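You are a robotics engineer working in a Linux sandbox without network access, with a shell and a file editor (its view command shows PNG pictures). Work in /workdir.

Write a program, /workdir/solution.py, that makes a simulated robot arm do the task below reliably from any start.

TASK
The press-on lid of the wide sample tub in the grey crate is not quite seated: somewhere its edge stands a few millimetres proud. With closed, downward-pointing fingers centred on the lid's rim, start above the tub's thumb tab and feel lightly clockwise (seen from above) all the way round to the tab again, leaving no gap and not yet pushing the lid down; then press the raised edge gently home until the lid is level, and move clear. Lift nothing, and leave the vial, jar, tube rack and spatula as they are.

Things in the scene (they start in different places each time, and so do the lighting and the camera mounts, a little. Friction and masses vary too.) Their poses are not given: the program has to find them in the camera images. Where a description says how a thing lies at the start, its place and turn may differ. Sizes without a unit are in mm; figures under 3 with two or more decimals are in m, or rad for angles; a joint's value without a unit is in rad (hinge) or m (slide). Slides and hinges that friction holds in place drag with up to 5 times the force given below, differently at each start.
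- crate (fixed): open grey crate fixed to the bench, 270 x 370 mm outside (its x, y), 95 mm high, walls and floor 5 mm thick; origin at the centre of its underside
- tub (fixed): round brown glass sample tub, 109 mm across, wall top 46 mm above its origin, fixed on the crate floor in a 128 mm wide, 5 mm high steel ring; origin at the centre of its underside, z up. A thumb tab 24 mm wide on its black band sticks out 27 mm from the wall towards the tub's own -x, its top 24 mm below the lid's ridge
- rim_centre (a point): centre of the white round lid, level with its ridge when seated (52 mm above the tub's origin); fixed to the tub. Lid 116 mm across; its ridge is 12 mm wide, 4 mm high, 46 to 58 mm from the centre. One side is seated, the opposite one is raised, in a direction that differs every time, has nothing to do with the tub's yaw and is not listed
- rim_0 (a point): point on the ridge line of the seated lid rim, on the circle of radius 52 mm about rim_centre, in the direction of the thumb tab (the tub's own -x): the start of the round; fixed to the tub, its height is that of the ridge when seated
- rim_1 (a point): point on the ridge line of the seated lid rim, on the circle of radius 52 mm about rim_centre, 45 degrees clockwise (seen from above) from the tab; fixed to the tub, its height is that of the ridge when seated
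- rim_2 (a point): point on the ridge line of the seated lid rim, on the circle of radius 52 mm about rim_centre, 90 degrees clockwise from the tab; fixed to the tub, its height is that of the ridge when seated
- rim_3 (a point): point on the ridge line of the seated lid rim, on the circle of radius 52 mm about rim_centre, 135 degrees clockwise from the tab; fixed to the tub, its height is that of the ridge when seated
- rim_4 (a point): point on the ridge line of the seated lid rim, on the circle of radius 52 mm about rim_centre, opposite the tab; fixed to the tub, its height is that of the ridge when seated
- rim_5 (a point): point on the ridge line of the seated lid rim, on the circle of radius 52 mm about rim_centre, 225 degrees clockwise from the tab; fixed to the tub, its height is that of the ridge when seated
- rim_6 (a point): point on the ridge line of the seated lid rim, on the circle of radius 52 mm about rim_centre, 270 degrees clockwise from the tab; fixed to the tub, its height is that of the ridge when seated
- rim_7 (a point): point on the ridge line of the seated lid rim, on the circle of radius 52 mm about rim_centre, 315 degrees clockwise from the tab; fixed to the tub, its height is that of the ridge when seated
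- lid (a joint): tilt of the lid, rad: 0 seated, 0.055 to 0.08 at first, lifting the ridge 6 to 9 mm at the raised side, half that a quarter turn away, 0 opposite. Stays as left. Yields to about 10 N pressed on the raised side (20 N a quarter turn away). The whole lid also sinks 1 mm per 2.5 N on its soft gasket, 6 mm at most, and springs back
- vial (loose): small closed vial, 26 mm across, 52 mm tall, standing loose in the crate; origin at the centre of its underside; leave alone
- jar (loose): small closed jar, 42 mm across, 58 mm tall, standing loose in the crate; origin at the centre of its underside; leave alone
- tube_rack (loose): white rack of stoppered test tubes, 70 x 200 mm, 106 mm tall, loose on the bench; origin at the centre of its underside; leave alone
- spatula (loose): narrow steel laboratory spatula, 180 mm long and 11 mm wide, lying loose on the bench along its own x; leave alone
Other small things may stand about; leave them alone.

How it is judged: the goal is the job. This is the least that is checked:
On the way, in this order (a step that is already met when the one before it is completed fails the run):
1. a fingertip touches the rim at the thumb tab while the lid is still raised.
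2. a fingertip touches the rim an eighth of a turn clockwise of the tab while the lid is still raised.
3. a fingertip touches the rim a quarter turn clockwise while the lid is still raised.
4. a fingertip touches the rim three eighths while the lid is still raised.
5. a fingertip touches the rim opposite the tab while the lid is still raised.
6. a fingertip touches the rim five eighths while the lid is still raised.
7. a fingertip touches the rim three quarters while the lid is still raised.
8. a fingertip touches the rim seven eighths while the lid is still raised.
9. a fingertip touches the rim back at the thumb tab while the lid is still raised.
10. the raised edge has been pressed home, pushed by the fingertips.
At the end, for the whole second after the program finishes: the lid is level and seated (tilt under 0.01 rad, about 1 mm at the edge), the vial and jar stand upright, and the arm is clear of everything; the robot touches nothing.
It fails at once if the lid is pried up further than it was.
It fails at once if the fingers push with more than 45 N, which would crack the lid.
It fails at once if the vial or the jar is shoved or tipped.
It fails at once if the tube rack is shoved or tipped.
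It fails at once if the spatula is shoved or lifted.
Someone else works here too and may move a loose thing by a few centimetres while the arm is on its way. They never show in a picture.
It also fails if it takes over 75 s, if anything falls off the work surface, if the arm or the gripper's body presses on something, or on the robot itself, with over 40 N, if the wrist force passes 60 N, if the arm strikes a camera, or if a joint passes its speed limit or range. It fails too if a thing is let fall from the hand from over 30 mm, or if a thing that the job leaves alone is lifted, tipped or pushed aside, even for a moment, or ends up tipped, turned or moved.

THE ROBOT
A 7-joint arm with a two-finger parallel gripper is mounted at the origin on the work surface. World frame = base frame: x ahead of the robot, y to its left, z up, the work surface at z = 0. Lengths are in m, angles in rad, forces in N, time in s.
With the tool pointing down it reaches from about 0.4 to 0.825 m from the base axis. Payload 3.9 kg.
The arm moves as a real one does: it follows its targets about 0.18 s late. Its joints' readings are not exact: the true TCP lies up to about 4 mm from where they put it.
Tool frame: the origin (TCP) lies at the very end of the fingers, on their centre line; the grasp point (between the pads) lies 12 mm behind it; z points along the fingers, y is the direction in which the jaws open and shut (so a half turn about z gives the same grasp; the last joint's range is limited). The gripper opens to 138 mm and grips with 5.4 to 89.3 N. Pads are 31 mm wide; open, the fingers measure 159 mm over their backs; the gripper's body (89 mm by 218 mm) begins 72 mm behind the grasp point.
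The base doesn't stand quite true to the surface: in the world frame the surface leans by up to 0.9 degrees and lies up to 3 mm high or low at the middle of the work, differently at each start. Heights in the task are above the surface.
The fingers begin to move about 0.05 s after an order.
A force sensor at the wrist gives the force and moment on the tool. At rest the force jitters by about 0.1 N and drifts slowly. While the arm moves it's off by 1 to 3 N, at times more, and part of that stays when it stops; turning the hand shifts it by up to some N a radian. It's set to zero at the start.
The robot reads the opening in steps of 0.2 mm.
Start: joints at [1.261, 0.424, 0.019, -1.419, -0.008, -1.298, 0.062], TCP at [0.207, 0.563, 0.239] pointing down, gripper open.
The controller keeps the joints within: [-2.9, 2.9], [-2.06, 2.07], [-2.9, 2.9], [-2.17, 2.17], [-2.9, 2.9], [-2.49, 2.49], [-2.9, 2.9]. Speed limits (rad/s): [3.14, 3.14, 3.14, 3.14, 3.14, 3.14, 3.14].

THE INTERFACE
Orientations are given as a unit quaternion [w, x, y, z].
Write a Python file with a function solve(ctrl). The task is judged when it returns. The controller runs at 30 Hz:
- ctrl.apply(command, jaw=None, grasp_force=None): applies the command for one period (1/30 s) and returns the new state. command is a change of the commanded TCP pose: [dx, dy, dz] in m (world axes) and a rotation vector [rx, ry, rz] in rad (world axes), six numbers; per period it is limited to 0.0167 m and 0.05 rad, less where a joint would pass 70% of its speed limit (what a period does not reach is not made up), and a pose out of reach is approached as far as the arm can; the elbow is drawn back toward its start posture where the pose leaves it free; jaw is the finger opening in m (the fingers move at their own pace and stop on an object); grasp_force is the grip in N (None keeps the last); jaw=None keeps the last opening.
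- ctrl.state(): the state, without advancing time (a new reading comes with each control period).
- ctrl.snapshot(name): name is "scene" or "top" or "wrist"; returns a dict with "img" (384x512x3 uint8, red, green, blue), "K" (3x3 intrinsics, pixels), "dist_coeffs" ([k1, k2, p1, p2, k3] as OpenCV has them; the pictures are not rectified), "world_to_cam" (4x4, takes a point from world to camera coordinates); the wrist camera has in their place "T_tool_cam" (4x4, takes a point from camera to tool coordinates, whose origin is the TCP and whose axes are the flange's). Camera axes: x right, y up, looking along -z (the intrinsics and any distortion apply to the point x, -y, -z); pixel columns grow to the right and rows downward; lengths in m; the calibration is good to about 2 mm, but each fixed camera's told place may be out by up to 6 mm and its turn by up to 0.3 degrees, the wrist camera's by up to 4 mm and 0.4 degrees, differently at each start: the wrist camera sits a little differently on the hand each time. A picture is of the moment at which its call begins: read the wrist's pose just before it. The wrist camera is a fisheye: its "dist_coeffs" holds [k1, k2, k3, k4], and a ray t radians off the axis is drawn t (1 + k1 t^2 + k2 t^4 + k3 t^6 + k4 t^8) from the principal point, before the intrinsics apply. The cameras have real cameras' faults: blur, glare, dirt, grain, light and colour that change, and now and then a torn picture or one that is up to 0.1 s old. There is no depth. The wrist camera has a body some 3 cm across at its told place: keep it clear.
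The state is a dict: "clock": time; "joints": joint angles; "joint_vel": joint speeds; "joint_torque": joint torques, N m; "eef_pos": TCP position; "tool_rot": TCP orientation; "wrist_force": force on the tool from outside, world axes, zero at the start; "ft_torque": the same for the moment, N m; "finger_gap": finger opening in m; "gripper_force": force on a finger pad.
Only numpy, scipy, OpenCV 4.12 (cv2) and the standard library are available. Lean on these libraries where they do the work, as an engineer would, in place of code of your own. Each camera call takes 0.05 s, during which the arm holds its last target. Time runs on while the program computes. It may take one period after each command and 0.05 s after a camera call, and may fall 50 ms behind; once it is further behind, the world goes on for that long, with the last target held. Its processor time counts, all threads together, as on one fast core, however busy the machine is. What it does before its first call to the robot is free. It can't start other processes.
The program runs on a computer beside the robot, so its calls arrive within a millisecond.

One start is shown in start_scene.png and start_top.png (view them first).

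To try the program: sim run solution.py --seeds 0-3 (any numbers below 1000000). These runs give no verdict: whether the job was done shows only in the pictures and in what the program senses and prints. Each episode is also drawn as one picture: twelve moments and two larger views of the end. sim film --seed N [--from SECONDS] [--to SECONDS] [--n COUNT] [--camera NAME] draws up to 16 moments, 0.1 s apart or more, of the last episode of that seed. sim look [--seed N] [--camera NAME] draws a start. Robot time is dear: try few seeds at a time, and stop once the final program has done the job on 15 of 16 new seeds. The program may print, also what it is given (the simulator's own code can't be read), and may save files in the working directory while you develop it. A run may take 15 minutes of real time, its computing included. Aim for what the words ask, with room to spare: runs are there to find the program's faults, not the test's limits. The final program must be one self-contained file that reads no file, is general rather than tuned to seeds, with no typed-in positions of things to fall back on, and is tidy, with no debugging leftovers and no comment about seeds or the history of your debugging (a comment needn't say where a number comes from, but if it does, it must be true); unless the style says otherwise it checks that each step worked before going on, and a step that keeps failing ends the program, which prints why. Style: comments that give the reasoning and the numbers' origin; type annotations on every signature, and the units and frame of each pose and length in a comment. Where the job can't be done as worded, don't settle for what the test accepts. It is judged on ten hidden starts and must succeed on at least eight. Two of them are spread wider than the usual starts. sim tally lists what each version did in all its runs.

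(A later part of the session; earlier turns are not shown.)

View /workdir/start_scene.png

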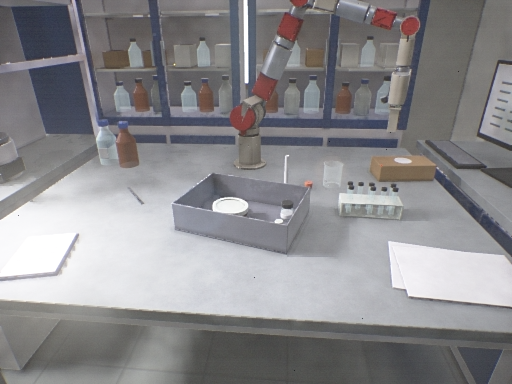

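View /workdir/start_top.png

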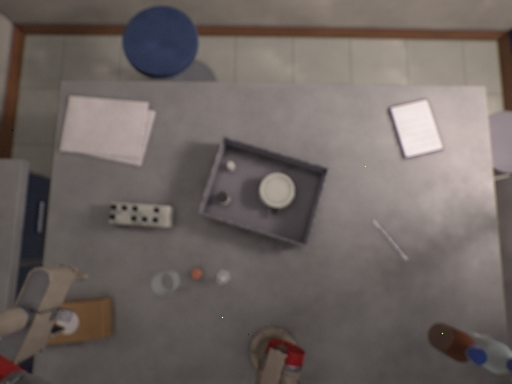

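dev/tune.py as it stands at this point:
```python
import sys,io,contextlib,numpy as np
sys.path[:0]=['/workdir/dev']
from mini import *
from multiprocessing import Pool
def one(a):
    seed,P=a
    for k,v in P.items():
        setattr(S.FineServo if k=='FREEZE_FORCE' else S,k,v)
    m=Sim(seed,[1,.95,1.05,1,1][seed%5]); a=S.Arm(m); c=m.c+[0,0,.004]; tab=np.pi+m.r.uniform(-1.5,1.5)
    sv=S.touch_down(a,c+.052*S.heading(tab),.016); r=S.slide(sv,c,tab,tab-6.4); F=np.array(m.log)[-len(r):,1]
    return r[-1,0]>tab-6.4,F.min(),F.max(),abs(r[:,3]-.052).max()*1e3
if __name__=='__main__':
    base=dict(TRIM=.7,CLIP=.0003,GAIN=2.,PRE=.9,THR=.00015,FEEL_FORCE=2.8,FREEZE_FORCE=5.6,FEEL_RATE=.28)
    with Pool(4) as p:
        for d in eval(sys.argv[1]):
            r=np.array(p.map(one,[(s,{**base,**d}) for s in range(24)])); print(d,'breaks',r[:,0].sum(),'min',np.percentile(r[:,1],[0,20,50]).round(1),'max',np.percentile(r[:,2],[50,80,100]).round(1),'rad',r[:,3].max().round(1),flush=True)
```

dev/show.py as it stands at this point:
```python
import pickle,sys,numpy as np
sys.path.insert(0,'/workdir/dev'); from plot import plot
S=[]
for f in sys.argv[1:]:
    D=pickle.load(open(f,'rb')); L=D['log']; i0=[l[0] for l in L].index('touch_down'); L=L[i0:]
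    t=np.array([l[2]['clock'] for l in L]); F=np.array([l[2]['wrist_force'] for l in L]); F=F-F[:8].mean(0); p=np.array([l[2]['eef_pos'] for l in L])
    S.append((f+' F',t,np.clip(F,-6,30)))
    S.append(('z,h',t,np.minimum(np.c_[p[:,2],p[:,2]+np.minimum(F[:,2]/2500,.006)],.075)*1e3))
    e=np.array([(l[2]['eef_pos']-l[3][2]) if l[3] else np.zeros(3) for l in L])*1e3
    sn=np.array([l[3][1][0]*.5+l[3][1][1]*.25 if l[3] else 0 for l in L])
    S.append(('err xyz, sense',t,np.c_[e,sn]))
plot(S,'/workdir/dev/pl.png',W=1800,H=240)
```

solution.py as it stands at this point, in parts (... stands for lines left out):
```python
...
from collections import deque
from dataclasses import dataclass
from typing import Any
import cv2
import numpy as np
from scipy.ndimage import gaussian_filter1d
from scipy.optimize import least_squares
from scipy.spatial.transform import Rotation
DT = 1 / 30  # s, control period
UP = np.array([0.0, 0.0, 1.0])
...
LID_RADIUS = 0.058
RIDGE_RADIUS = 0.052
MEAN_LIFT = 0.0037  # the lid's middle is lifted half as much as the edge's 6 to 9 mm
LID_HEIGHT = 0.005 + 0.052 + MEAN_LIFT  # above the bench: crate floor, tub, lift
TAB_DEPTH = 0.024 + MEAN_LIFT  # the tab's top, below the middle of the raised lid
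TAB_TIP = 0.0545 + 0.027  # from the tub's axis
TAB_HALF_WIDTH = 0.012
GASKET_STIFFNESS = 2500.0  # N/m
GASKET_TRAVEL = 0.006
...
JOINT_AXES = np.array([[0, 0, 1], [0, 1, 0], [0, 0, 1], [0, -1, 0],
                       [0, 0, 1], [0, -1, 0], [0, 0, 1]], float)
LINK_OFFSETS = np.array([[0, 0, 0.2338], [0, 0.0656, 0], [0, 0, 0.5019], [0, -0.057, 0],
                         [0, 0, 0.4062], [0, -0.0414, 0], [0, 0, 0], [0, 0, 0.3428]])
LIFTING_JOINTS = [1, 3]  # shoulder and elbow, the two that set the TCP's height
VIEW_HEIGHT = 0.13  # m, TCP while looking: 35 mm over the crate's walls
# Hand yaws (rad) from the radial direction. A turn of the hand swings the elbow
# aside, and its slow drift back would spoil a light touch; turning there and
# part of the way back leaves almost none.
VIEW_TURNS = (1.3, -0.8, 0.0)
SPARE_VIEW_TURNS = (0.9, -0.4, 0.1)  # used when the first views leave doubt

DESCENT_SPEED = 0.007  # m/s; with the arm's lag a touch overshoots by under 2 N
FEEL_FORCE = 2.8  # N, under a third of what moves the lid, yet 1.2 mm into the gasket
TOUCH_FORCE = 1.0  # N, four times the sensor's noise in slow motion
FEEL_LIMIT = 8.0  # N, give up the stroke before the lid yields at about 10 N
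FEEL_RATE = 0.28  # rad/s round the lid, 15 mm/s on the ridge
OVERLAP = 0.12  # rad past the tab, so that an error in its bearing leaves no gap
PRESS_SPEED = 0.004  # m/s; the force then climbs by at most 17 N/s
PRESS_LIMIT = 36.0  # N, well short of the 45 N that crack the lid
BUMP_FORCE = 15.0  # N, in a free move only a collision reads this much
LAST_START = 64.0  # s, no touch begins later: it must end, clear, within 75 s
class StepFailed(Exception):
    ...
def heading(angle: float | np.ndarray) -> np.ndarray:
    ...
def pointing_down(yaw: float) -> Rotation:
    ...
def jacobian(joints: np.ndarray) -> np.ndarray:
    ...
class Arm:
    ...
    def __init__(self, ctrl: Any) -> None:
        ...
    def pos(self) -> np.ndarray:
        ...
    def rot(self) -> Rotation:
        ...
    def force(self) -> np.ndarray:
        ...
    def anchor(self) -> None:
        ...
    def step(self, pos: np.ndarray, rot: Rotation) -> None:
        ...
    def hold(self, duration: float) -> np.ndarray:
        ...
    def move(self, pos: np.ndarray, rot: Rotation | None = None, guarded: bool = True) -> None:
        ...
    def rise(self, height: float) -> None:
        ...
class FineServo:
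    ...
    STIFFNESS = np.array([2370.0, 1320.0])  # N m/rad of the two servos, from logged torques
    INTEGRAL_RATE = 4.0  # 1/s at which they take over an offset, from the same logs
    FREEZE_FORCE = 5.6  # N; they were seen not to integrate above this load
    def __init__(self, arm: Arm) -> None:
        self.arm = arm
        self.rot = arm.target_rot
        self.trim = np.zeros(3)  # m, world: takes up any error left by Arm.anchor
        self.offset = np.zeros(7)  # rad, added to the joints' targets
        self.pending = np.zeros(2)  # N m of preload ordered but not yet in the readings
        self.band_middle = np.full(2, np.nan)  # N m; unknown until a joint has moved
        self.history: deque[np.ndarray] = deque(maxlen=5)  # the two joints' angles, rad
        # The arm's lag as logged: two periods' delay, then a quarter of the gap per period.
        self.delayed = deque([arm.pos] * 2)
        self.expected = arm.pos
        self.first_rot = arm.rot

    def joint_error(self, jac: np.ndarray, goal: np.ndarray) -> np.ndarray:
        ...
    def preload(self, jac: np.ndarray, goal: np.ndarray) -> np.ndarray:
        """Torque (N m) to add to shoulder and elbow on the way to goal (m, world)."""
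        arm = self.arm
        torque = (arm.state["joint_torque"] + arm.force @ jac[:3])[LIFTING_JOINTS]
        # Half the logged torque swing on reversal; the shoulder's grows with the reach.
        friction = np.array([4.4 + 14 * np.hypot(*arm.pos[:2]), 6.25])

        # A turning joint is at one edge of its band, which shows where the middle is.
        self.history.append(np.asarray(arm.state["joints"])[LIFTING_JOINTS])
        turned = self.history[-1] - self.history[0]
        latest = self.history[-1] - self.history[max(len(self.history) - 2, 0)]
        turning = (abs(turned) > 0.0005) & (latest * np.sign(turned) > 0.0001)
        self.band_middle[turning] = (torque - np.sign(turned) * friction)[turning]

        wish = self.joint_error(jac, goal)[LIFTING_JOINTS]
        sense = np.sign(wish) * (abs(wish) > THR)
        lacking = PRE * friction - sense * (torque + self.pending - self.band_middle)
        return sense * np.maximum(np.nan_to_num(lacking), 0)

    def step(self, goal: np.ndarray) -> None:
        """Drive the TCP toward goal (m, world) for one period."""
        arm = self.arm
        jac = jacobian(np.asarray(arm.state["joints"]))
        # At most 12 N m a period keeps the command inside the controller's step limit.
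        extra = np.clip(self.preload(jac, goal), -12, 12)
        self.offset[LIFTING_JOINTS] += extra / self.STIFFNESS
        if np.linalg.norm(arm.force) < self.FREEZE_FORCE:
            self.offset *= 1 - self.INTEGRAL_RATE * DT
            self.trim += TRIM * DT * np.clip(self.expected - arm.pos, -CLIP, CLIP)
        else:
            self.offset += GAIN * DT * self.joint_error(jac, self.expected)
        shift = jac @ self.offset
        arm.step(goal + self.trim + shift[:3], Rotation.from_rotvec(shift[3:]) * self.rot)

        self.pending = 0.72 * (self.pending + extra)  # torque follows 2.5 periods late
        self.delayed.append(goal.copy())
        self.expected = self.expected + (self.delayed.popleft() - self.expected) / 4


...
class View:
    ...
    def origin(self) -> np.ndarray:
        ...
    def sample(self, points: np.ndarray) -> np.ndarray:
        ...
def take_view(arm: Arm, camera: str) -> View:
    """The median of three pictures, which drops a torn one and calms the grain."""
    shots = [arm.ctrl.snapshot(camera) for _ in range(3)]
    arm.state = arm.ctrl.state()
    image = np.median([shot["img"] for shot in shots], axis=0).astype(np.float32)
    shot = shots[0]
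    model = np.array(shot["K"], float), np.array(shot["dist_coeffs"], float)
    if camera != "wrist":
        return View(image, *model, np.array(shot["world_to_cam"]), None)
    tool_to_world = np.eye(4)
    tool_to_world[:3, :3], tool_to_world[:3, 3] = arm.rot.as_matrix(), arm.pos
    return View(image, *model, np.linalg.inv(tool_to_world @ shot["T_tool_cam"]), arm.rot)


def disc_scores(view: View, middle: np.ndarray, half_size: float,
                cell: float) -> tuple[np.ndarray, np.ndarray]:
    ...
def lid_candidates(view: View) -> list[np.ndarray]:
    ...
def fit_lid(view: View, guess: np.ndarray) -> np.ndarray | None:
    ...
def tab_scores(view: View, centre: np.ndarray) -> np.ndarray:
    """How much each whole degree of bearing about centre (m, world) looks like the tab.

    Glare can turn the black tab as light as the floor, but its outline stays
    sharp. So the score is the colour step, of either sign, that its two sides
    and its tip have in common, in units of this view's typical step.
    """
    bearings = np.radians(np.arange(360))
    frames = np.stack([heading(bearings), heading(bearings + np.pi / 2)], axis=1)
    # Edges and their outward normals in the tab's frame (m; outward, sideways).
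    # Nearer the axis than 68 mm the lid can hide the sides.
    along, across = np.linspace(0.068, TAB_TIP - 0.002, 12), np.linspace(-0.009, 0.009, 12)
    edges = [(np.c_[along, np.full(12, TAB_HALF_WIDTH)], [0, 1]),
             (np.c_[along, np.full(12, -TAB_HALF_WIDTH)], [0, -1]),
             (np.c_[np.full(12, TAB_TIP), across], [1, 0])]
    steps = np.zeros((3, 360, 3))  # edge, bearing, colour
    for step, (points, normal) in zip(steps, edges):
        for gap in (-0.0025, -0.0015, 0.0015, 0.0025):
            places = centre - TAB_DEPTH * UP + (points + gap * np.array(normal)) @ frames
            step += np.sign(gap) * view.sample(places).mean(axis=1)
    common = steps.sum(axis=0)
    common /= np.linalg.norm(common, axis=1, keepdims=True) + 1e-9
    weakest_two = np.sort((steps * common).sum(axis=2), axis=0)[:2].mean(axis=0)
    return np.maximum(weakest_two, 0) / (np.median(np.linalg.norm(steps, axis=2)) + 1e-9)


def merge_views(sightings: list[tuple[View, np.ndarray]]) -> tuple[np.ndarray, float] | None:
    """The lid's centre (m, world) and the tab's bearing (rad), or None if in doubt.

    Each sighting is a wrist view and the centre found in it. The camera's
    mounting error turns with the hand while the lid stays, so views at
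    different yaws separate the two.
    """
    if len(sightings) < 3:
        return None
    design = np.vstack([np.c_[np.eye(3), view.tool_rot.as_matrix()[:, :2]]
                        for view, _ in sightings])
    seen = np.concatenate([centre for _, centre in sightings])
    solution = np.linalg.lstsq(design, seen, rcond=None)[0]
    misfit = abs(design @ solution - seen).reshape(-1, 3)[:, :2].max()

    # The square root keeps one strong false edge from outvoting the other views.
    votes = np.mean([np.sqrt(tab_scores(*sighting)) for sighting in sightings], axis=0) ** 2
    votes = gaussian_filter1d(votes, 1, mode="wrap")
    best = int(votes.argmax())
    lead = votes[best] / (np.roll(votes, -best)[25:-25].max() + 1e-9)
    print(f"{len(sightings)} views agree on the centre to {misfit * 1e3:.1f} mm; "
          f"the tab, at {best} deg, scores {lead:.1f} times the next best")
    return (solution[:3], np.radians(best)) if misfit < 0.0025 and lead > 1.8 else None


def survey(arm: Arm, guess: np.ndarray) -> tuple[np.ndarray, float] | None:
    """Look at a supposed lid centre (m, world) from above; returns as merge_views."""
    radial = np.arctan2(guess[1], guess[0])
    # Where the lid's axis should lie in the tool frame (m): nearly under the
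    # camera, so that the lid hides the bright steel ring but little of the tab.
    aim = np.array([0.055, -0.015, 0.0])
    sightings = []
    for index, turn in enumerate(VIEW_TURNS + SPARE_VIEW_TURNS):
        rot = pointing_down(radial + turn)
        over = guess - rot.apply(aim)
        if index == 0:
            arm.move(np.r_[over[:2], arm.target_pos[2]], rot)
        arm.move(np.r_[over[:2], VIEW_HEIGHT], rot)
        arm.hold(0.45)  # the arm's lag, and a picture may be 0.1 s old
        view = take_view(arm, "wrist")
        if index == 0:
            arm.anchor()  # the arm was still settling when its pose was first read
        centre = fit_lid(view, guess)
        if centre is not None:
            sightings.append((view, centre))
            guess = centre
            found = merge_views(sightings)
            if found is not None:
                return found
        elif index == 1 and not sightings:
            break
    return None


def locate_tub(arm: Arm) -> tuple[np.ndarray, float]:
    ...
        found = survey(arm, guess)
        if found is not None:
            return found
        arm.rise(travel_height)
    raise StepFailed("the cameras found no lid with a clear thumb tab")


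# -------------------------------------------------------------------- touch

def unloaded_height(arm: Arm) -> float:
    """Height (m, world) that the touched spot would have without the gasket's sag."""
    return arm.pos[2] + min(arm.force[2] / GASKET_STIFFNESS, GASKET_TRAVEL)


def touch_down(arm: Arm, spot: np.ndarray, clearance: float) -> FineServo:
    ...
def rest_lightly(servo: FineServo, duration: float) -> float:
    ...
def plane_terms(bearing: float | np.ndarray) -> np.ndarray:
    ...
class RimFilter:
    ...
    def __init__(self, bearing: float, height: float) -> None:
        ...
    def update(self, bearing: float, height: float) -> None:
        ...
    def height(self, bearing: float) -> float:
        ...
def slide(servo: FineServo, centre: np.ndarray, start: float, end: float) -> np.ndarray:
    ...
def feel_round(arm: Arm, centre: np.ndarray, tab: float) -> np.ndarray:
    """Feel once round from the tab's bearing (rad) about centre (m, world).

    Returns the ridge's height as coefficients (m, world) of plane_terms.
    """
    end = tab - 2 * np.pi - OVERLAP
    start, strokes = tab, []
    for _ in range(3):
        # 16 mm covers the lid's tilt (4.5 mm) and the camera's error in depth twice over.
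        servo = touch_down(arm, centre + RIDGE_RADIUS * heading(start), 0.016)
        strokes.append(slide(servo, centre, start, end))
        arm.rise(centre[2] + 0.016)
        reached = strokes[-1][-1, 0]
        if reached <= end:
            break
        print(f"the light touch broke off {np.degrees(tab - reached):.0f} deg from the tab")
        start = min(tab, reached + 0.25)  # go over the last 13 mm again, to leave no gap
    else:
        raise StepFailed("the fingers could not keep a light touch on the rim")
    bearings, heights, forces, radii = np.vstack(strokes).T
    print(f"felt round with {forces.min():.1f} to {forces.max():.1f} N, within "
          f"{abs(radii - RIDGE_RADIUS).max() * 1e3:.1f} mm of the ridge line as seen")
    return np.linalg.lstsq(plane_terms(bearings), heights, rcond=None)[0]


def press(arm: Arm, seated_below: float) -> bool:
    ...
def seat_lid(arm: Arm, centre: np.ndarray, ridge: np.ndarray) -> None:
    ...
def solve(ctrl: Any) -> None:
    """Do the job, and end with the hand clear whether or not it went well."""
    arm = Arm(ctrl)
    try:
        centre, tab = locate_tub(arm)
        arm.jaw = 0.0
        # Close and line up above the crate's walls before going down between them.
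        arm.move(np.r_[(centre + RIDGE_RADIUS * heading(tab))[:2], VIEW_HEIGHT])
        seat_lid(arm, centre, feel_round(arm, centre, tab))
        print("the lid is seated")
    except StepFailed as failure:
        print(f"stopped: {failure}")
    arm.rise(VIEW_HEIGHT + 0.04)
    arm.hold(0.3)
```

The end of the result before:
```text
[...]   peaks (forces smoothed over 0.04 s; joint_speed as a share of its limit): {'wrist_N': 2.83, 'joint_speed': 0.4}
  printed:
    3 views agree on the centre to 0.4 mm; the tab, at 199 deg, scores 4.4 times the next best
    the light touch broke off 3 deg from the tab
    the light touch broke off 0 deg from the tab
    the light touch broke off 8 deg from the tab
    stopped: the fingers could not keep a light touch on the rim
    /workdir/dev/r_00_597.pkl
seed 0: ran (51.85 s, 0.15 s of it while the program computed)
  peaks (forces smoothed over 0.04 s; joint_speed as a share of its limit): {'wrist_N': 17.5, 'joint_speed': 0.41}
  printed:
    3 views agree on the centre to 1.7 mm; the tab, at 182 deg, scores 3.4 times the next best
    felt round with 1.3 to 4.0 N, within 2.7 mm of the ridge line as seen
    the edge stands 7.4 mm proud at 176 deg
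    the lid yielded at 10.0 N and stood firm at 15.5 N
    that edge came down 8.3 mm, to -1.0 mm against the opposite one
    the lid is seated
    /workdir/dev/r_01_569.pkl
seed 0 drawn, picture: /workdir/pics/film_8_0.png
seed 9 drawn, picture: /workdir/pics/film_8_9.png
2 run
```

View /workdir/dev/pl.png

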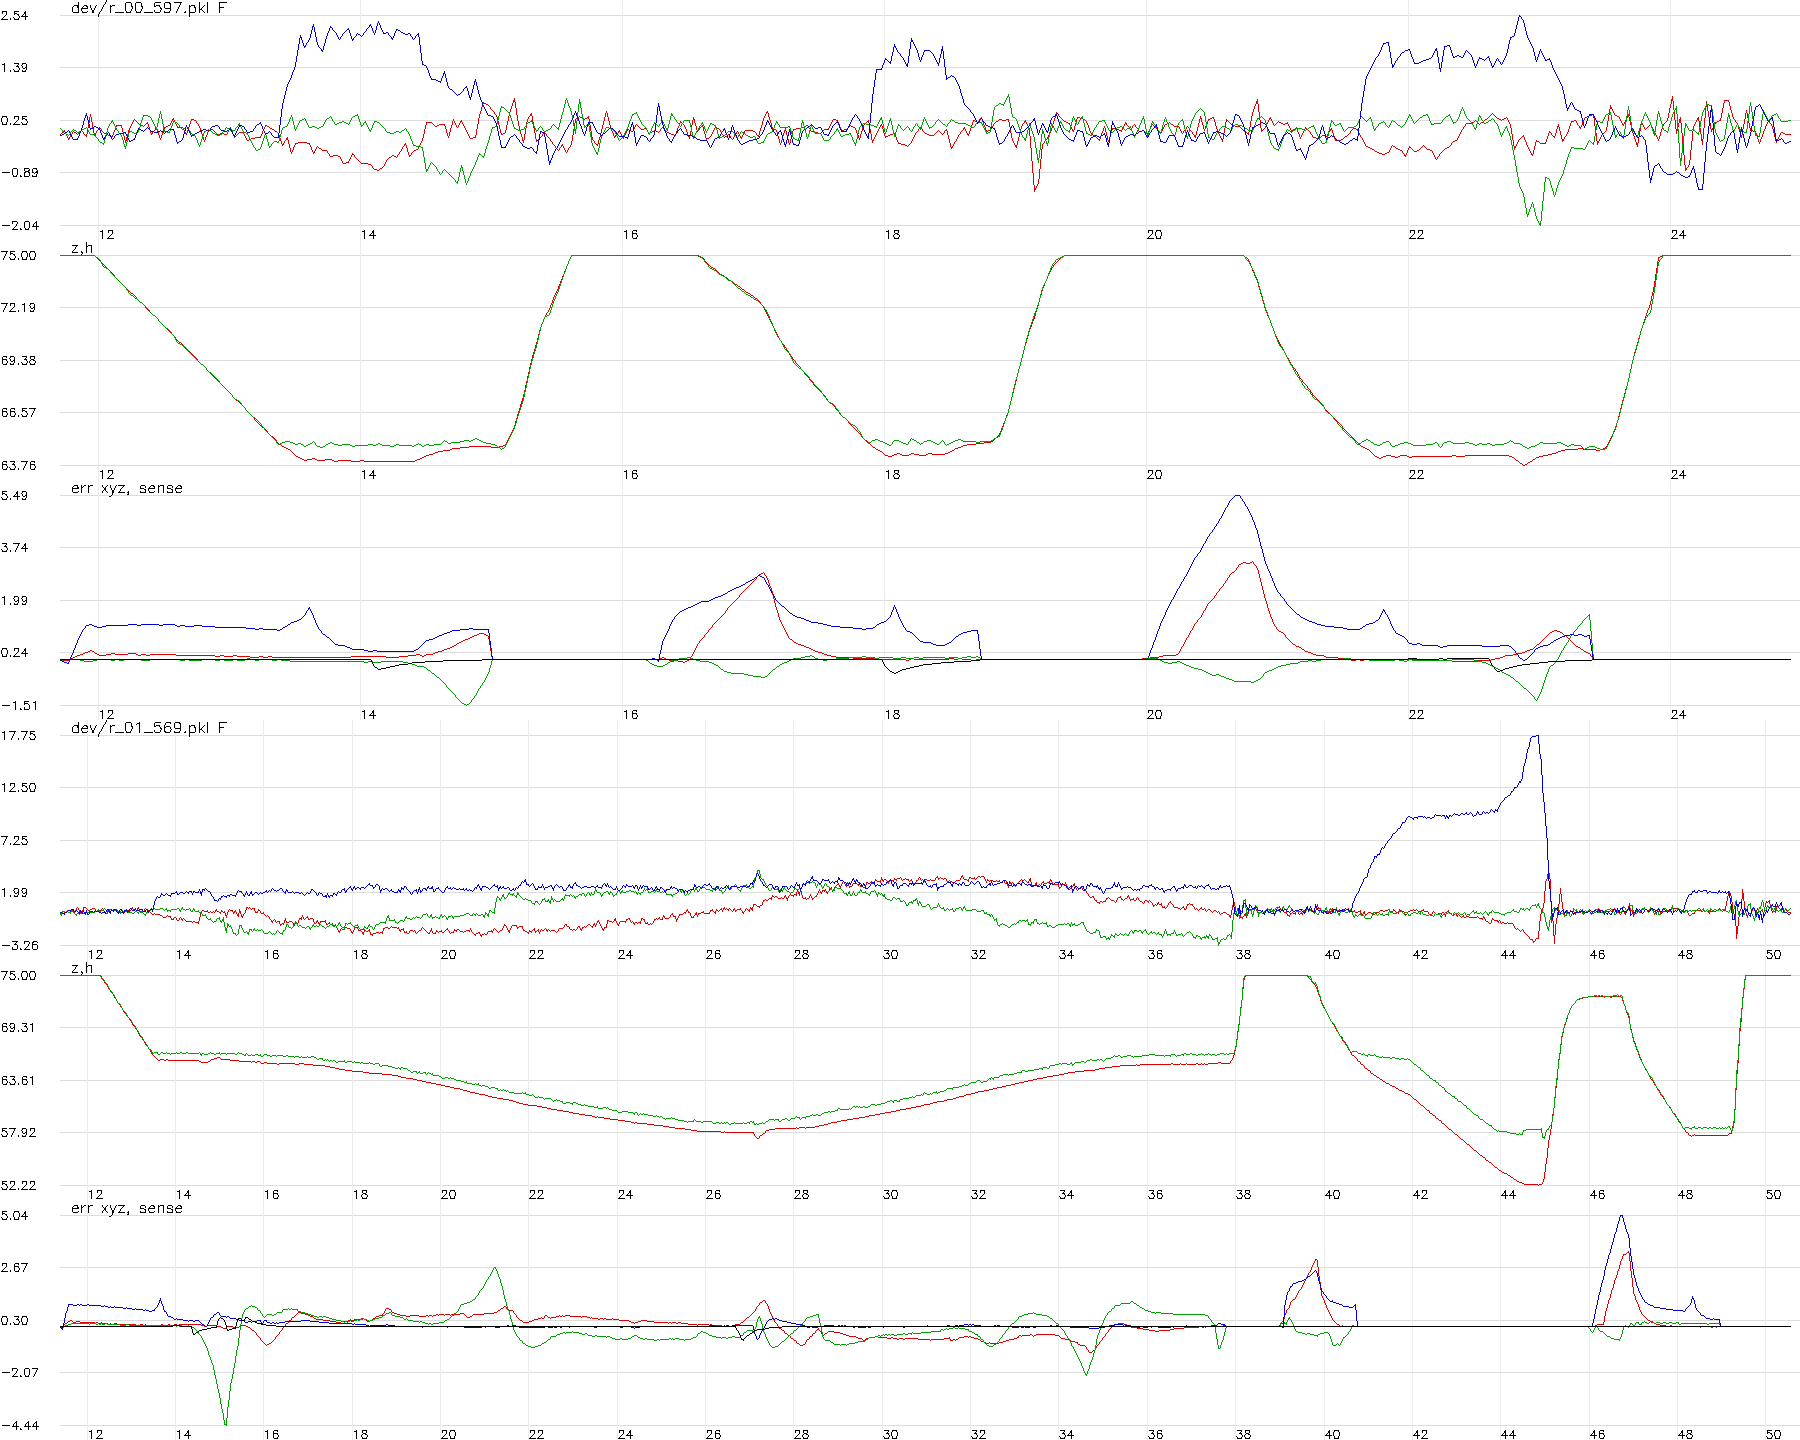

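```bash
cd /workdir; python3 - <<'E'
s=open('solution.py').read()
def rep(a,b):
    global s
    assert s.count(a)==1,a
    s=s.replace(a,b)
rep("        self.trim = np.zeros(3)  # m, world: takes up any error left by Arm.anchor\n","        self.trim = np.zeros(7)  # rad, likewise: takes up any error left by Arm.anchor\n        self.turning_for = np.zeros(7)  # s\n")
rep("        self.band_middle[turning]","        self.turning_for[LIFTING_JOINTS] = turning * (self.turning_for[LIFTING_JOINTS] + DT)\n        self.band_middle[turning]")
rep("self.trim += TRIM * DT * np.clip(self.expected - arm.pos, -CLIP, CLIP)","self.trim += TRIM * DT * error * (self.turning_for > 0.7)")
rep("GAIN * DT * self.joint_error(jac, self.expected)","GAIN * DT * error")
rep("        if np.linalg.norm(arm.force) < self.F","        error = self.joint_error(jac, self.expected)\n        if np.linalg.norm(arm.force) < self.F")
rep("shift = jac @ self.offset","shift = jac @ (self.offset + self.trim)")
rep("goal + self.trim + shift","goal + shift")
rep("    start, strokes = tab, []\n","""    start, strokes = tab, []
    # After a straight descent every joint has caught up, so this anchor is an exact one.
    arm.move(centre + RIDGE_RADIUS * heading(tab) + 0.028 * UP)
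    arm.hold(0.6)
    arm.anchor()
""")
rep("FEEL_FORCE = 2.8","FEEL_FORCE = 3.0"); rep("=.7,.0003","=1.,.0003")
open('solution.py','w').write(s)
E
sed -i 's/TRIM=.7/TRIM=1./' dev/tune.py;OMP_NUM_THREADS=1 python3 dev/tune.py "[dict(FEEL_FORCE=3.0)]"
cat > dev/vis.py <<'E'
import pickle,sys,numpy as np,cv2
sys.path.insert(0,'/workdir'); import solution as S
from scipy.spatial.transform import Rotation as Rot
np.set_printoptions(precision=1,suppress=True,linewidth=200)
def mk(img,st,s):
    R=Rot.from_quat(np.roll(st['tool_rot'],-1)); T=np.eye(4);T[:3,:3]=R.as_matrix();T[:3,3]=st['eef_pos']
    return S.View(img.astype(np.float32),s['K'],s['dist_coeffs'],np.linalg.inv(T@s['T_tool_cam']),R)
rows=[]
for f in sys.argv[1:]:
    D=pickle.load(open(f,'rb')); s=D['shots'][0][2]; print(f)
    g=S.lid_candidates(S.View(s['img'].astype(np.float32),s['K'],s['dist_coeffs'],s['world_to_cam'],None))[0]
    W=[x for x in D['shots'] if x[0]=='wrist']; row=[]; sg=[]
    for k in range(0,len(W),3):
        img=np.median([w[2]['img'] for w in W[k:k+3]],0); v=mk(img,W[k+1][1],W[k][2]); c=S.fit_lid(v,g); row.append(img.astype(np.uint8)[:260,110:470,::-1])
        if c is None: print('none'); continue
        sc=S.tab_scores(v,c); sg.append((v,c))
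        each=[S.fit_lid(mk(w[2]['img'],w[1],w[2]),g) for w in W[k:k+3]]
        print(' ',c*1e3,[None if e is None else (e-c)*1e3 for e in each],'moved',(W[k+2][1]['eef_pos']-W[k][1]['eef_pos'])*1e3,'tab',sc.argmax(),sc.max().round(1),np.roll(sc,-sc.argmax())[25:-25].max().round(1))
    r=S.merge_views(sg); print(r and r[0]*1e3); rows.append(np.hstack(row[:3]))
if len(rows)>2:
    if len(rows)%2: rows.append(rows[0]*0)
    rows=[np.hstack(rows[i:i+2]) for i in range(0,len(rows),2)]
cv2.imwrite('/workdir/dev/m.png',np.vstack(rows))
E
python3 dev/vis.py dev/r_*
```

View /workdir/dev/m.png

```text
{'FEEL_FORCE': 3.0} breaks 0.0 min [1.1 1.9 2.1] max [4.1 4.4 4.9] rad 1.4
dev/r_00_597.pkl
  [ 651.7 -155.2   59.1] [array([-0.1,  0. , -0.8]), array([-0. ,  0.1,  0.2]), array([-0. ,  0. , -0.3])] moved [-0.1 -0.  -0.6] tab 198 6.8 2.1
  [ 646.4 -155.3   58. ] [array([ 0. , -0. ,  0.5]), array([0., 0., 0.]), array([-0.2, -0.2, -0.7])] moved [-0.1 -0.5  0.1] tab 199 6.9 3.9
  [ 648.2 -156.5   58.4] [array([-0. ,  0.1, -0.2]), array([-0., -0., -0.]), array([-0., -0., -0.])] moved [ 0. -0. -0.] tab 199 9.5 2.8
3 views agree on the centre to 0.1 mm; the tab, at 199 deg, scores 4.5 times the next best
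[ 649.  -153.7   58.5]
dev/r_01_569.pkl
  [622.3 -82.8  63.2] [array([ 0. , -0. ,  0.1]), array([-0.1, -0.1, -0.5]), array([-0.1, -0. , -0.2])] moved [-0.1 -0.1 -0.6] tab 182 18.5 6.0
  [618.9 -78.6  63.5] [array([ 0. , -0. ,  0.1]), array([ 0., -0., -0.]), array([ 0., -0., -0.])] moved [-0.  -0.1  0.2] tab 182 16.4 2.7
  [618.9 -80.3  63.2] [array([-0.1, -0.5,  0.1]), array([ 0.3, -0.6,  0.8]), array([ 0.1,  0.9, -0.3])] moved [ 0.3  1.8 -0. ] tab 182 14.1 3.9
3 views agree on the centre to 0.4 mm; the tab, at 182 deg, scores 3.3 times the next best
[621.9 -79.6  63.3]
```

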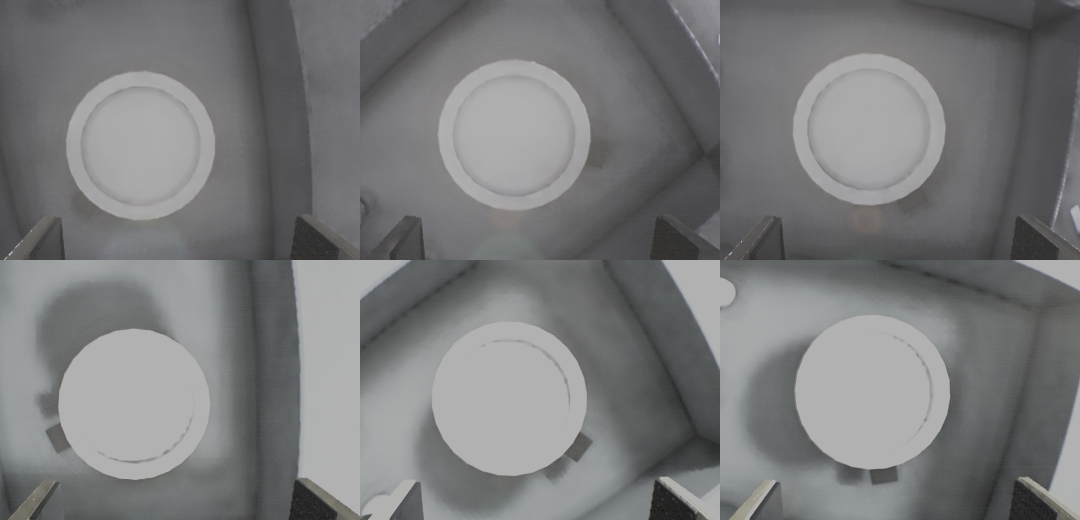

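```bash
cd /workdir; python3 - <<'E'
s=open('solution.py').read()
def rep(a,b):
    global s
    assert s.count(a)==1,a
    s=s.replace(a,b)
def between(a,b,new):
    global s
    i=s.index(a); j=s.index(b,i); s=s[:i]+new+s[j:]
rep('''    shots = [arm.ctrl.snapshot(camera) for _ in range(3)]
    arm.state = arm.ctrl.state()
''','''    shots = [arm.ctrl.snapshot(camera)]
    arm.state = arm.ctrl.state()  # the pose of the middle picture, should the arm creep
    shots += [arm.ctrl.snapshot(camera) for _ in range(2)]
''')
between('def survey','# -------------------------------------------------------------------- touch','''def look_at(arm: Arm, guess: np.ndarray, turn: float,
            height: float) -> tuple[View, np.ndarray | None]:
    """Look down on a supposed lid centre (m, world); return the view and the centre in it.

    turn is the hand's yaw from the radial direction (rad), height the TCP's (m, world).
    """
    rot = pointing_down(np.arctan2(guess[1], guess[0]) + turn)
    # Where the lid's axis should lie in the tool frame (m): nearly under the
    # camera, so that the lid hides the bright steel ring but little of the tab.
    aim = np.array([0.055, -0.015, 0.0])
    arm.move(np.r_[(guess - rot.apply(aim))[:2], height], rot)
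    arm.hold(0.55)  # the arm's lag, and a picture may be 0.1 s old
    view = take_view(arm, "wrist")
    return view, fit_lid(view, guess)


def find_lid(arm: Arm) -> np.ndarray:
    """A rough lid centre (m, world), confirmed by the wrist camera before the hand goes low."""
    travel_height = arm.pos[2]  # m; the start is well over everything on the way
    for guess in lid_candidates(take_view(arm, "top")):
        for turn in VIEW_TURNS[:2]:
            _, centre = look_at(arm, guess, turn, travel_height)
            if centre is not None:
                arm.anchor()  # the arm was still settling when its pose was first read
                return centre
    raise StepFailed("the cameras found no lid")


def survey(arm: Arm, guess: np.ndarray) -> tuple[np.ndarray, float]:
    """From a rough centre, the middle of the ridge (m, world) and the tab's bearing (rad)."""
    sightings = []
    for turns in (VIEW_TURNS, SPARE_VIEW_TURNS):
        for turn in turns:
            view, centre = look_at(arm, guess, turn, VIEW_HEIGHT)
            if centre is not None:
                sightings.append((view, centre))
        found = merge_views(sightings)
        if found is not None:
            return found
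    raise StepFailed("the views did not agree on the lid and its thumb tab")


''')
rep("locate_tub(arm)","survey(arm, find_lid(arm))")
rep("    return (solution[:3], np.radians(best)) if misfit < 0.0025 and lead > 1.8 else None\n","""    # The tab's shadow can be a runner-up; a narrow lead is trusted only with more views.
    clear = lead > (1.8 if len(sightings) == 3 else 1.3)
    return (solution[:3], np.radians(best)) if clear and misfit < 0.0025 else None
""")
open('solution.py','w').write(s)
E
sed -i "s/if x\[0\]=='wrist'\]/if x[0]=='wrist' and x[1]['eef_pos'][2]<.18]/" dev/vis.py
mv dev/r_00* dev/old/s9.pkl; mv dev/r_01* dev/old/s0.pkl;  cat solution.py dev/wrap.py > dev/logged.py; sim run dev/logged.py --seeds 9,2,8,22; python3 dev/vis.py dev/r_*; sed -i "s/    S.append(('z,h'/    0 and S.append(('z,h'/; s/-6,30/-5,8/; s/H=240/H=200/" dev/show.py; python3 dev/show.py dev/r_*.pkl
```

View /workdir/dev/pl.png

View /workdir/dev/m.png

```text
seed 9: ran (53.03 s, 0.05 s of it while the program computed)
  peaks (forces smoothed over 0.04 s; joint_speed as a share of its limit): {'wrist_N': 16.58, 'joint_speed': 0.4}
  printed:
    3 views agree on the centre to 0.1 mm; the tab, at 199 deg, scores 5.0 times the next best
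    felt round with 1.8 to 4.0 N, within 3.0 mm of the ridge line as seen
    the edge stands 9.1 mm proud at 220 deg
    the lid yielded at 9.4 N and stood firm at 14.8 N
    that edge came down 9.0 mm, to +0.1 mm against the opposite one
    the lid is seated
    /workdir/dev/r_03_608.pkl
seed 2: ran (52.61 s, 0.06 s of it while the program computed)
  peaks (forces smoothed over 0.04 s; joint_speed as a share of its limit): {'wrist_N': 17.84, 'joint_speed': 0.4}
  printed:
    3 views agree on the centre to 0.2 mm; the tab, at 144 deg, scores 7.7 times the next best
    felt round with 2.0 to 4.4 N, within 2.8 mm of the ridge line as seen
    the edge stands 5.3 mm proud at 189 deg
    the lid yielded at 10.1 N and stood firm at 15.4 N
    that edge came down 6.3 mm, to -1.0 mm against the opposite one
    the lid is seated
    /workdir/dev/r_02_548.pkl
seed 8: ran (53.13 s, 0.05 s of it while the program computed)
  peaks (forces smoothed over 0.04 s; joint_speed as a share of its limit): {'wrist_N': 17.12, 'joint_speed': 0.41}
  printed:
    3 views agree on the centre to 0.1 mm; the tab, at 184 deg, scores 2.9 times the next best
    felt round with 1.1 to 3.8 N, within 2.7 mm of the ridge line as seen
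    the edge stands 7.1 mm proud at 272 deg
    the lid yielded at 10.4 N and stood firm at 15.7 N
    that edge came down 7.9 mm, to -0.7 mm against the opposite one
    the lid is seated
    /workdir/dev/r_01_549.pkl
seed 22: ran (52.02 s)
  peaks (forces smoothed over 0.04 s; joint_speed as a share of its limit): {'wrist_N': 18.05, 'joint_speed': 0.43}
  printed:
    3 views agree on the centre to 0.1 mm; the tab, at 235 deg, scores 2.3 times the next best
    felt round with 1.9 to 4.1 N, within 2.3 mm of the ridge line as seen
    the edge stands 8.2 mm proud at 250 deg
    the lid yielded at 10.0 N and stood firm at 15.3 N
    that edge came down 8.6 mm, to -0.3 mm against the opposite one
    the lid is seated
    /workdir/dev/r_00_451.pkl
seed 2 drawn, picture: /workdir/pics/film_12_2.png
seed 8 drawn, picture: /workdir/pics/film_12_8.png
seed 9 drawn, picture: /workdir/pics/film_12_9.png
seed 22 drawn, picture: /workdir/pics/film_12_22.png
4 run
dev/r_00_451.pkl
  [471.  -44.1  56.6] [array([-0.2, -0.2, -0.5]), array([-0., -0.,  0.]), array([-0. , -0. , -0.1])] moved [-0.2 -0.1 -0.5] tab 235 13.5 5.1
  [467.5 -41.7  55.1] [array([-0. , -0.1,  0.1]), array([-0., -0.,  0.]), array([-0.,  0., -0.])] moved [ 0.   0.1 -0. ] tab 235 13.9 5.5
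  [468.  -43.5  55.8] [array([ 0., -0.,  0.]), array([-0.,  0., -0.]), array([ 0. , -0.1, -0. ])] moved [-0. -0.  0.] tab 235 14.6 4.9
3 views agree on the centre to 0.1 mm; the tab, at 235 deg, scores 2.3 times the next best
[469.9 -41.9  55.8]
dev/r_01_549.pkl
  [548.4  32.   58.5] [array([0. , 0. , 0.1]), array([0., 0., 0.]), array([-0., -0., -0.])] moved [-0.1 -0.  -0.4] tab 183 27.2 6.8
  [546.8  34.6  57.7] [array([ 0. , -0. ,  0.3]), array([0., 0., 0.]), array([-0. ,  0. , -0.2])] moved [ 0.  -0.2  0.1] tab 183 28.6 7.7
  [546.5  33.4  58.2] [array([ 0. , -0.2, -0. ]), array([0. , 0.1, 0. ]), array([ 0. , -0.2, -0.1])] moved [-0.   0.3 -0. ] tab 183 26.3 7.3
3 views agree on the centre to 0.1 mm; the tab, at 184 deg, scores 2.9 times the next best
[548.3  33.8  58.1]
dev/r_02_548.pkl
  [598.   -5.6  55.5] [array([ 0., -0., -0.]), array([-0., -0.,  0.]), array([ 0. , -0. ,  0.1])] moved [-0.1 -0.1 -0.3] tab 144 11.5 1.5
  [592.8  -0.7  55.8] [array([-0., -0.,  0.]), array([-0., -0., -0.]), array([ 0., -0.,  0.])] moved [-0.  -0.1  0.1] tab 144 14.2 1.6
  [593.1  -4.2  55.9] [array([0. , 0.4, 0. ]), array([ 0., -0.,  0.]), array([0.1, 0.4, 0.4])] moved [-0.1 -0.8  0. ] tab 144 11.6 4.7
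3 views agree on the centre to 0.2 mm; the tab, at 144 deg, scores 7.7 times the next best
[596.7  -1.7  55.7]
dev/r_03_608.pkl
  [ 651.5 -155.2   58.2] [array([0. , 0. , 0.2]), array([ 0. , -0.1, -0. ]), array([0.1, 0. , 0.4])] moved [-0.1 -0.  -0.4] tab 198 8.0 2.6
  [ 646.4 -155.4   58.4] [array([-0. ,  0.1, -0.4]), array([-0. , -0.1, -0.3]), array([-0. ,  0.1, -0.6])] moved [-0.1 -0.6  0.2] tab 199 7.5 4.0
  [ 648.1 -156.5   58.6] [array([-0. ,  0. , -0.2]), array([0. , 0. , 0.4]), array([-0.,  0., -0.])] moved [ 0.  -0.1  0. ] tab 199 8.8 4.9
3 views agree on the centre to 0.1 mm; the tab, at 199 deg, scores 5.0 times the next best
[ 648.9 -153.8   58.4]
```

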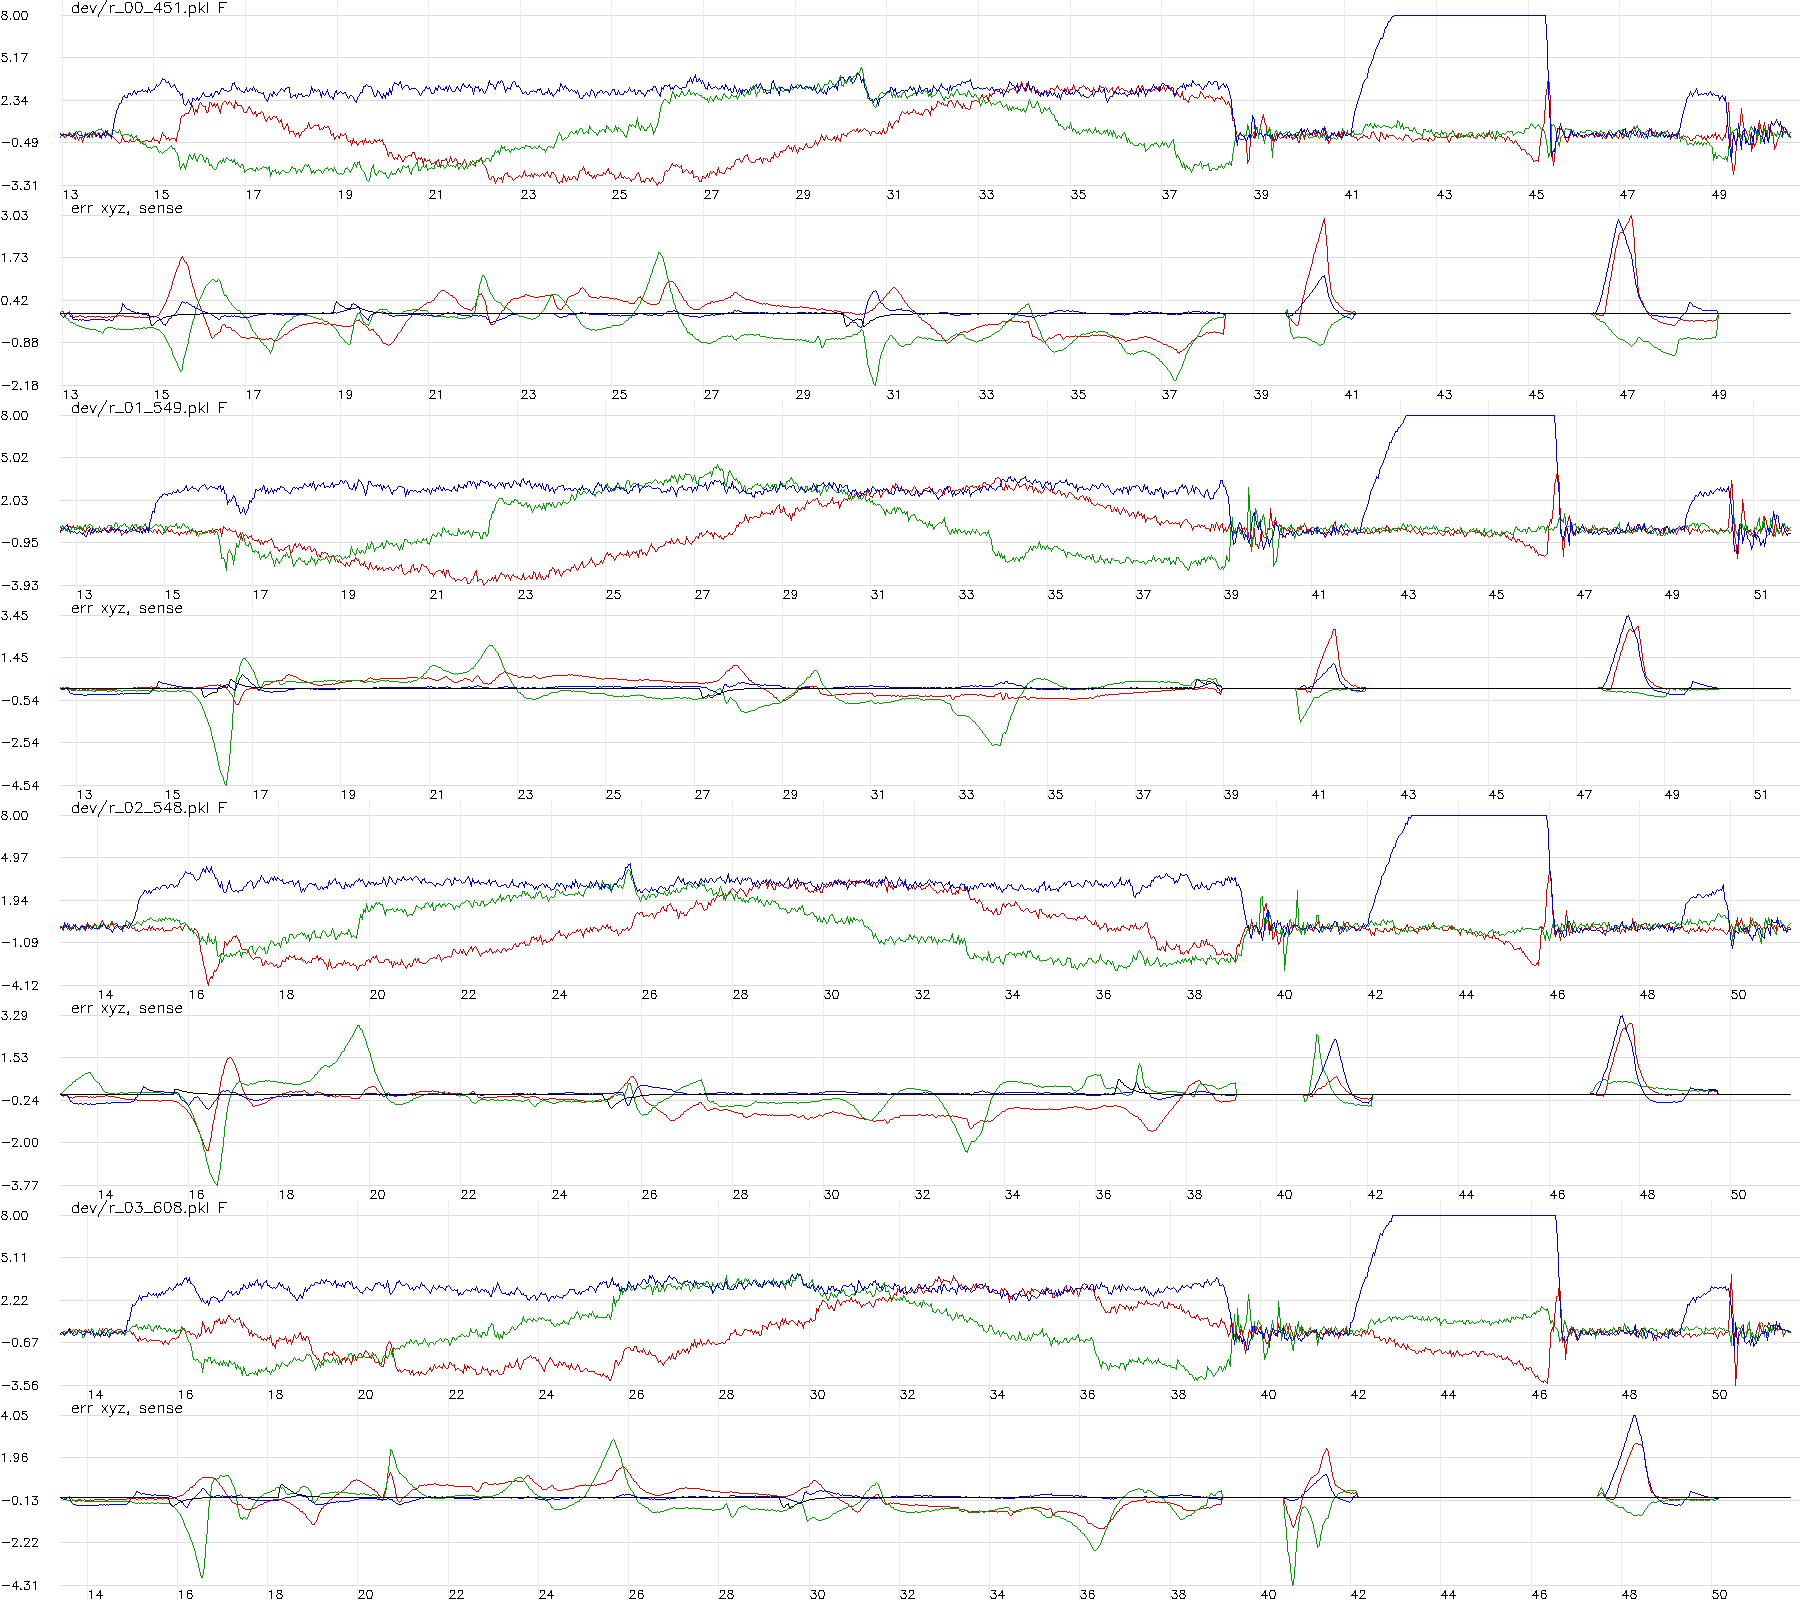

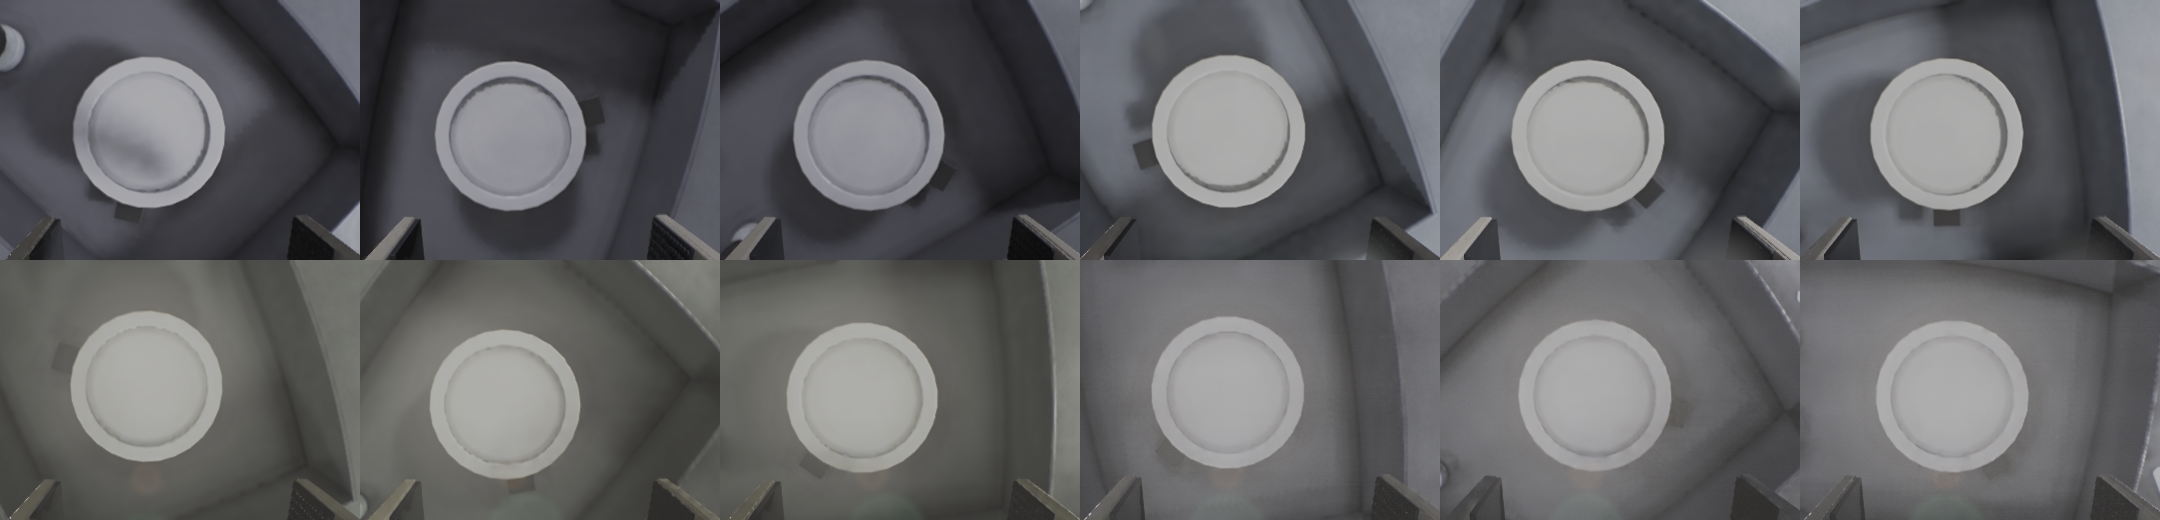

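```bash
cd /workdir; cat > dev/kern.py <<'E'
import pickle,sys,glob,numpy as np,cv2,io,contextlib,re
from scipy.spatial.transform import Rotation as Rot
src=open('/workdir/solution.py').read()
src=src.replace("for gap in (-0.0025, -0.0015, 0.0015, 0.0025):","for gap,w in KERN:").replace("np.sign(gap) *","w *")
S={'__name__':'__main__'}; exec(src,S)
sets=[]
for f in sorted(glob.glob('dev/r_*')+glob.glob('dev/old/*')):
    D=pickle.load(open(f,'rb')); s=D['shots'][0][2]
    g=S['lid_candidates'](S['View'](s['img'].astype(np.float32),s['K'],s['dist_coeffs'],s['world_to_cam'],None))[0]
    W=[x for x in D['shots'] if x[0]=='wrist' and x[1]['eef_pos'][2]<.18]; sg=[]
    for k in range(0,9,3):
        img=np.median([w[2]['img'] for w in W[k:k+3]],0); st=W[k+1][1]; s=W[k][2]
        R=Rot.from_quat(np.roll(st['tool_rot'],-1)); T=np.eye(4);T[:3,:3]=R.as_matrix();T[:3,3]=st['eef_pos']
        sg.append((img.astype(np.float32),s['K'],s['dist_coeffs'],np.linalg.inv(T@s['T_tool_cam']),R))
    sets.append((g,sg)); print(f,np.array([l[2]['joints'][3] for l in D['log']]).min().round(2))
for blur in (0,1.5):
  for K in ([(2.5,1),(1.5,1)],[(1,1)],[(1.2,1),(3.6,-1/3)],[(1.5,1),(4.5,-1/3)],[(1,1),(2,1),(4,-.5),(5,-.2)],[(1.5,1),(4,-.6)]):
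    S['KERN']=[(s*g*1e-3,s*w) for g,w in K for s in(1,-1)]; out=[]
    for g,sg in sets:
        V=[S['View'](cv2.GaussianBlur(a[0],(0,0),blur) if blur else a[0],*a[1:]) for a in sg]; b=io.StringIO()
        with contextlib.redirect_stdout(b): S['merge_views']([(v,S['fit_lid'](v,g)) for v in V])
        out.append('%s:%s'%re.search(r'at (\d+) deg, scores ([\d.]+)',b.getvalue()).groups())
    print(blur,' '.join(out),K)
E
python3 dev/kern.py; sim film --seed 8 --from 15 --to 46 --n 12 --camera wrist
```

```text
dev/old/r_00_598.pkl -1.74
dev/old/r_01_663.pkl -1.73
dev/old/r_02_605.pkl -1.65
dev/old/s0.pkl -1.73
dev/old/s9.pkl -1.75
dev/r_00_451.pkl -2.08
dev/r_01_549.pkl -1.92
dev/r_02_548.pkl -1.8
dev/r_03_608.pkl -1.75
0 198:5.8 182:3.2 193:5.5 182:3.3 199:4.5 235:2.3 184:2.9 144:7.7 199:5.0 [(2.5, 1), (1.5, 1)]
0 198:6.6 182:3.7 193:5.9 182:4.0 199:6.3 235:2.9 183:3.4 144:8.1 199:5.0 [(1, 1)]
0 198:5.4 182:21.0 193:4.5 182:31.6 199:5.9 235:26.4 184:33.7 144:18.5 199:6.4 [(1.2, 1), (3.6, -0.3333333333333333)]
0 198:2.8 182:26.0 193:3.5 182:41.5 199:5.4 235:26.7 183:36.2 144:19.3 199:5.4 [(1.5, 1), (4.5, -0.3333333333333333)]
0 198:3.4 182:28.7 193:3.8 182:48.7 199:5.3 235:29.1 183:30.7 144:22.0 199:5.5 [(1, 1), (2, 1), (4, -0.5), (5, -0.2)]
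0 176:1.3 182:1.3 61:1.6 182:1.1 197:1.4 210:1.5 183:1.3 144:2.7 201:1.6 [(1.5, 1), (4, -0.6)]
1.5 199:4.5 182:2.7 193:5.6 182:2.9 199:4.0 235:2.0 184:2.6 144:5.2 199:5.4 [(2.5, 1), (1.5, 1)]
1.5 198:5.0 182:3.1 193:5.8 182:3.3 199:4.1 235:2.3 184:2.8 144:5.8 199:5.5 [(1, 1)]
1.5 198:3.0 182:30.9 193:3.8 182:27.5 199:4.9 235:31.5 183:22.0 144:24.6 199:6.0 [(1.2, 1), (3.6, -0.3333333333333333)]
1.5 199:2.6 182:19.4 193:3.9 182:19.0 199:4.9 235:29.2 183:18.2 144:28.0 199:5.9 [(1.5, 1), (4.5, -0.3333333333333333)]
1.5 199:2.7 182:18.1 193:4.0 182:18.9 199:4.9 235:29.6 183:17.9 144:28.5 199:5.8 [(1, 1), (2, 1), (4, -0.5), (5, -0.2)]
1.5 196:2.1 157:1.1 190:2.4 185:1.1 197:2.0 210:1.8 186:1.1 147:1.8 201:1.8 [(1.5, 1), (4, -0.6)]
picture: /workdir/pics/part_0_8.png
```

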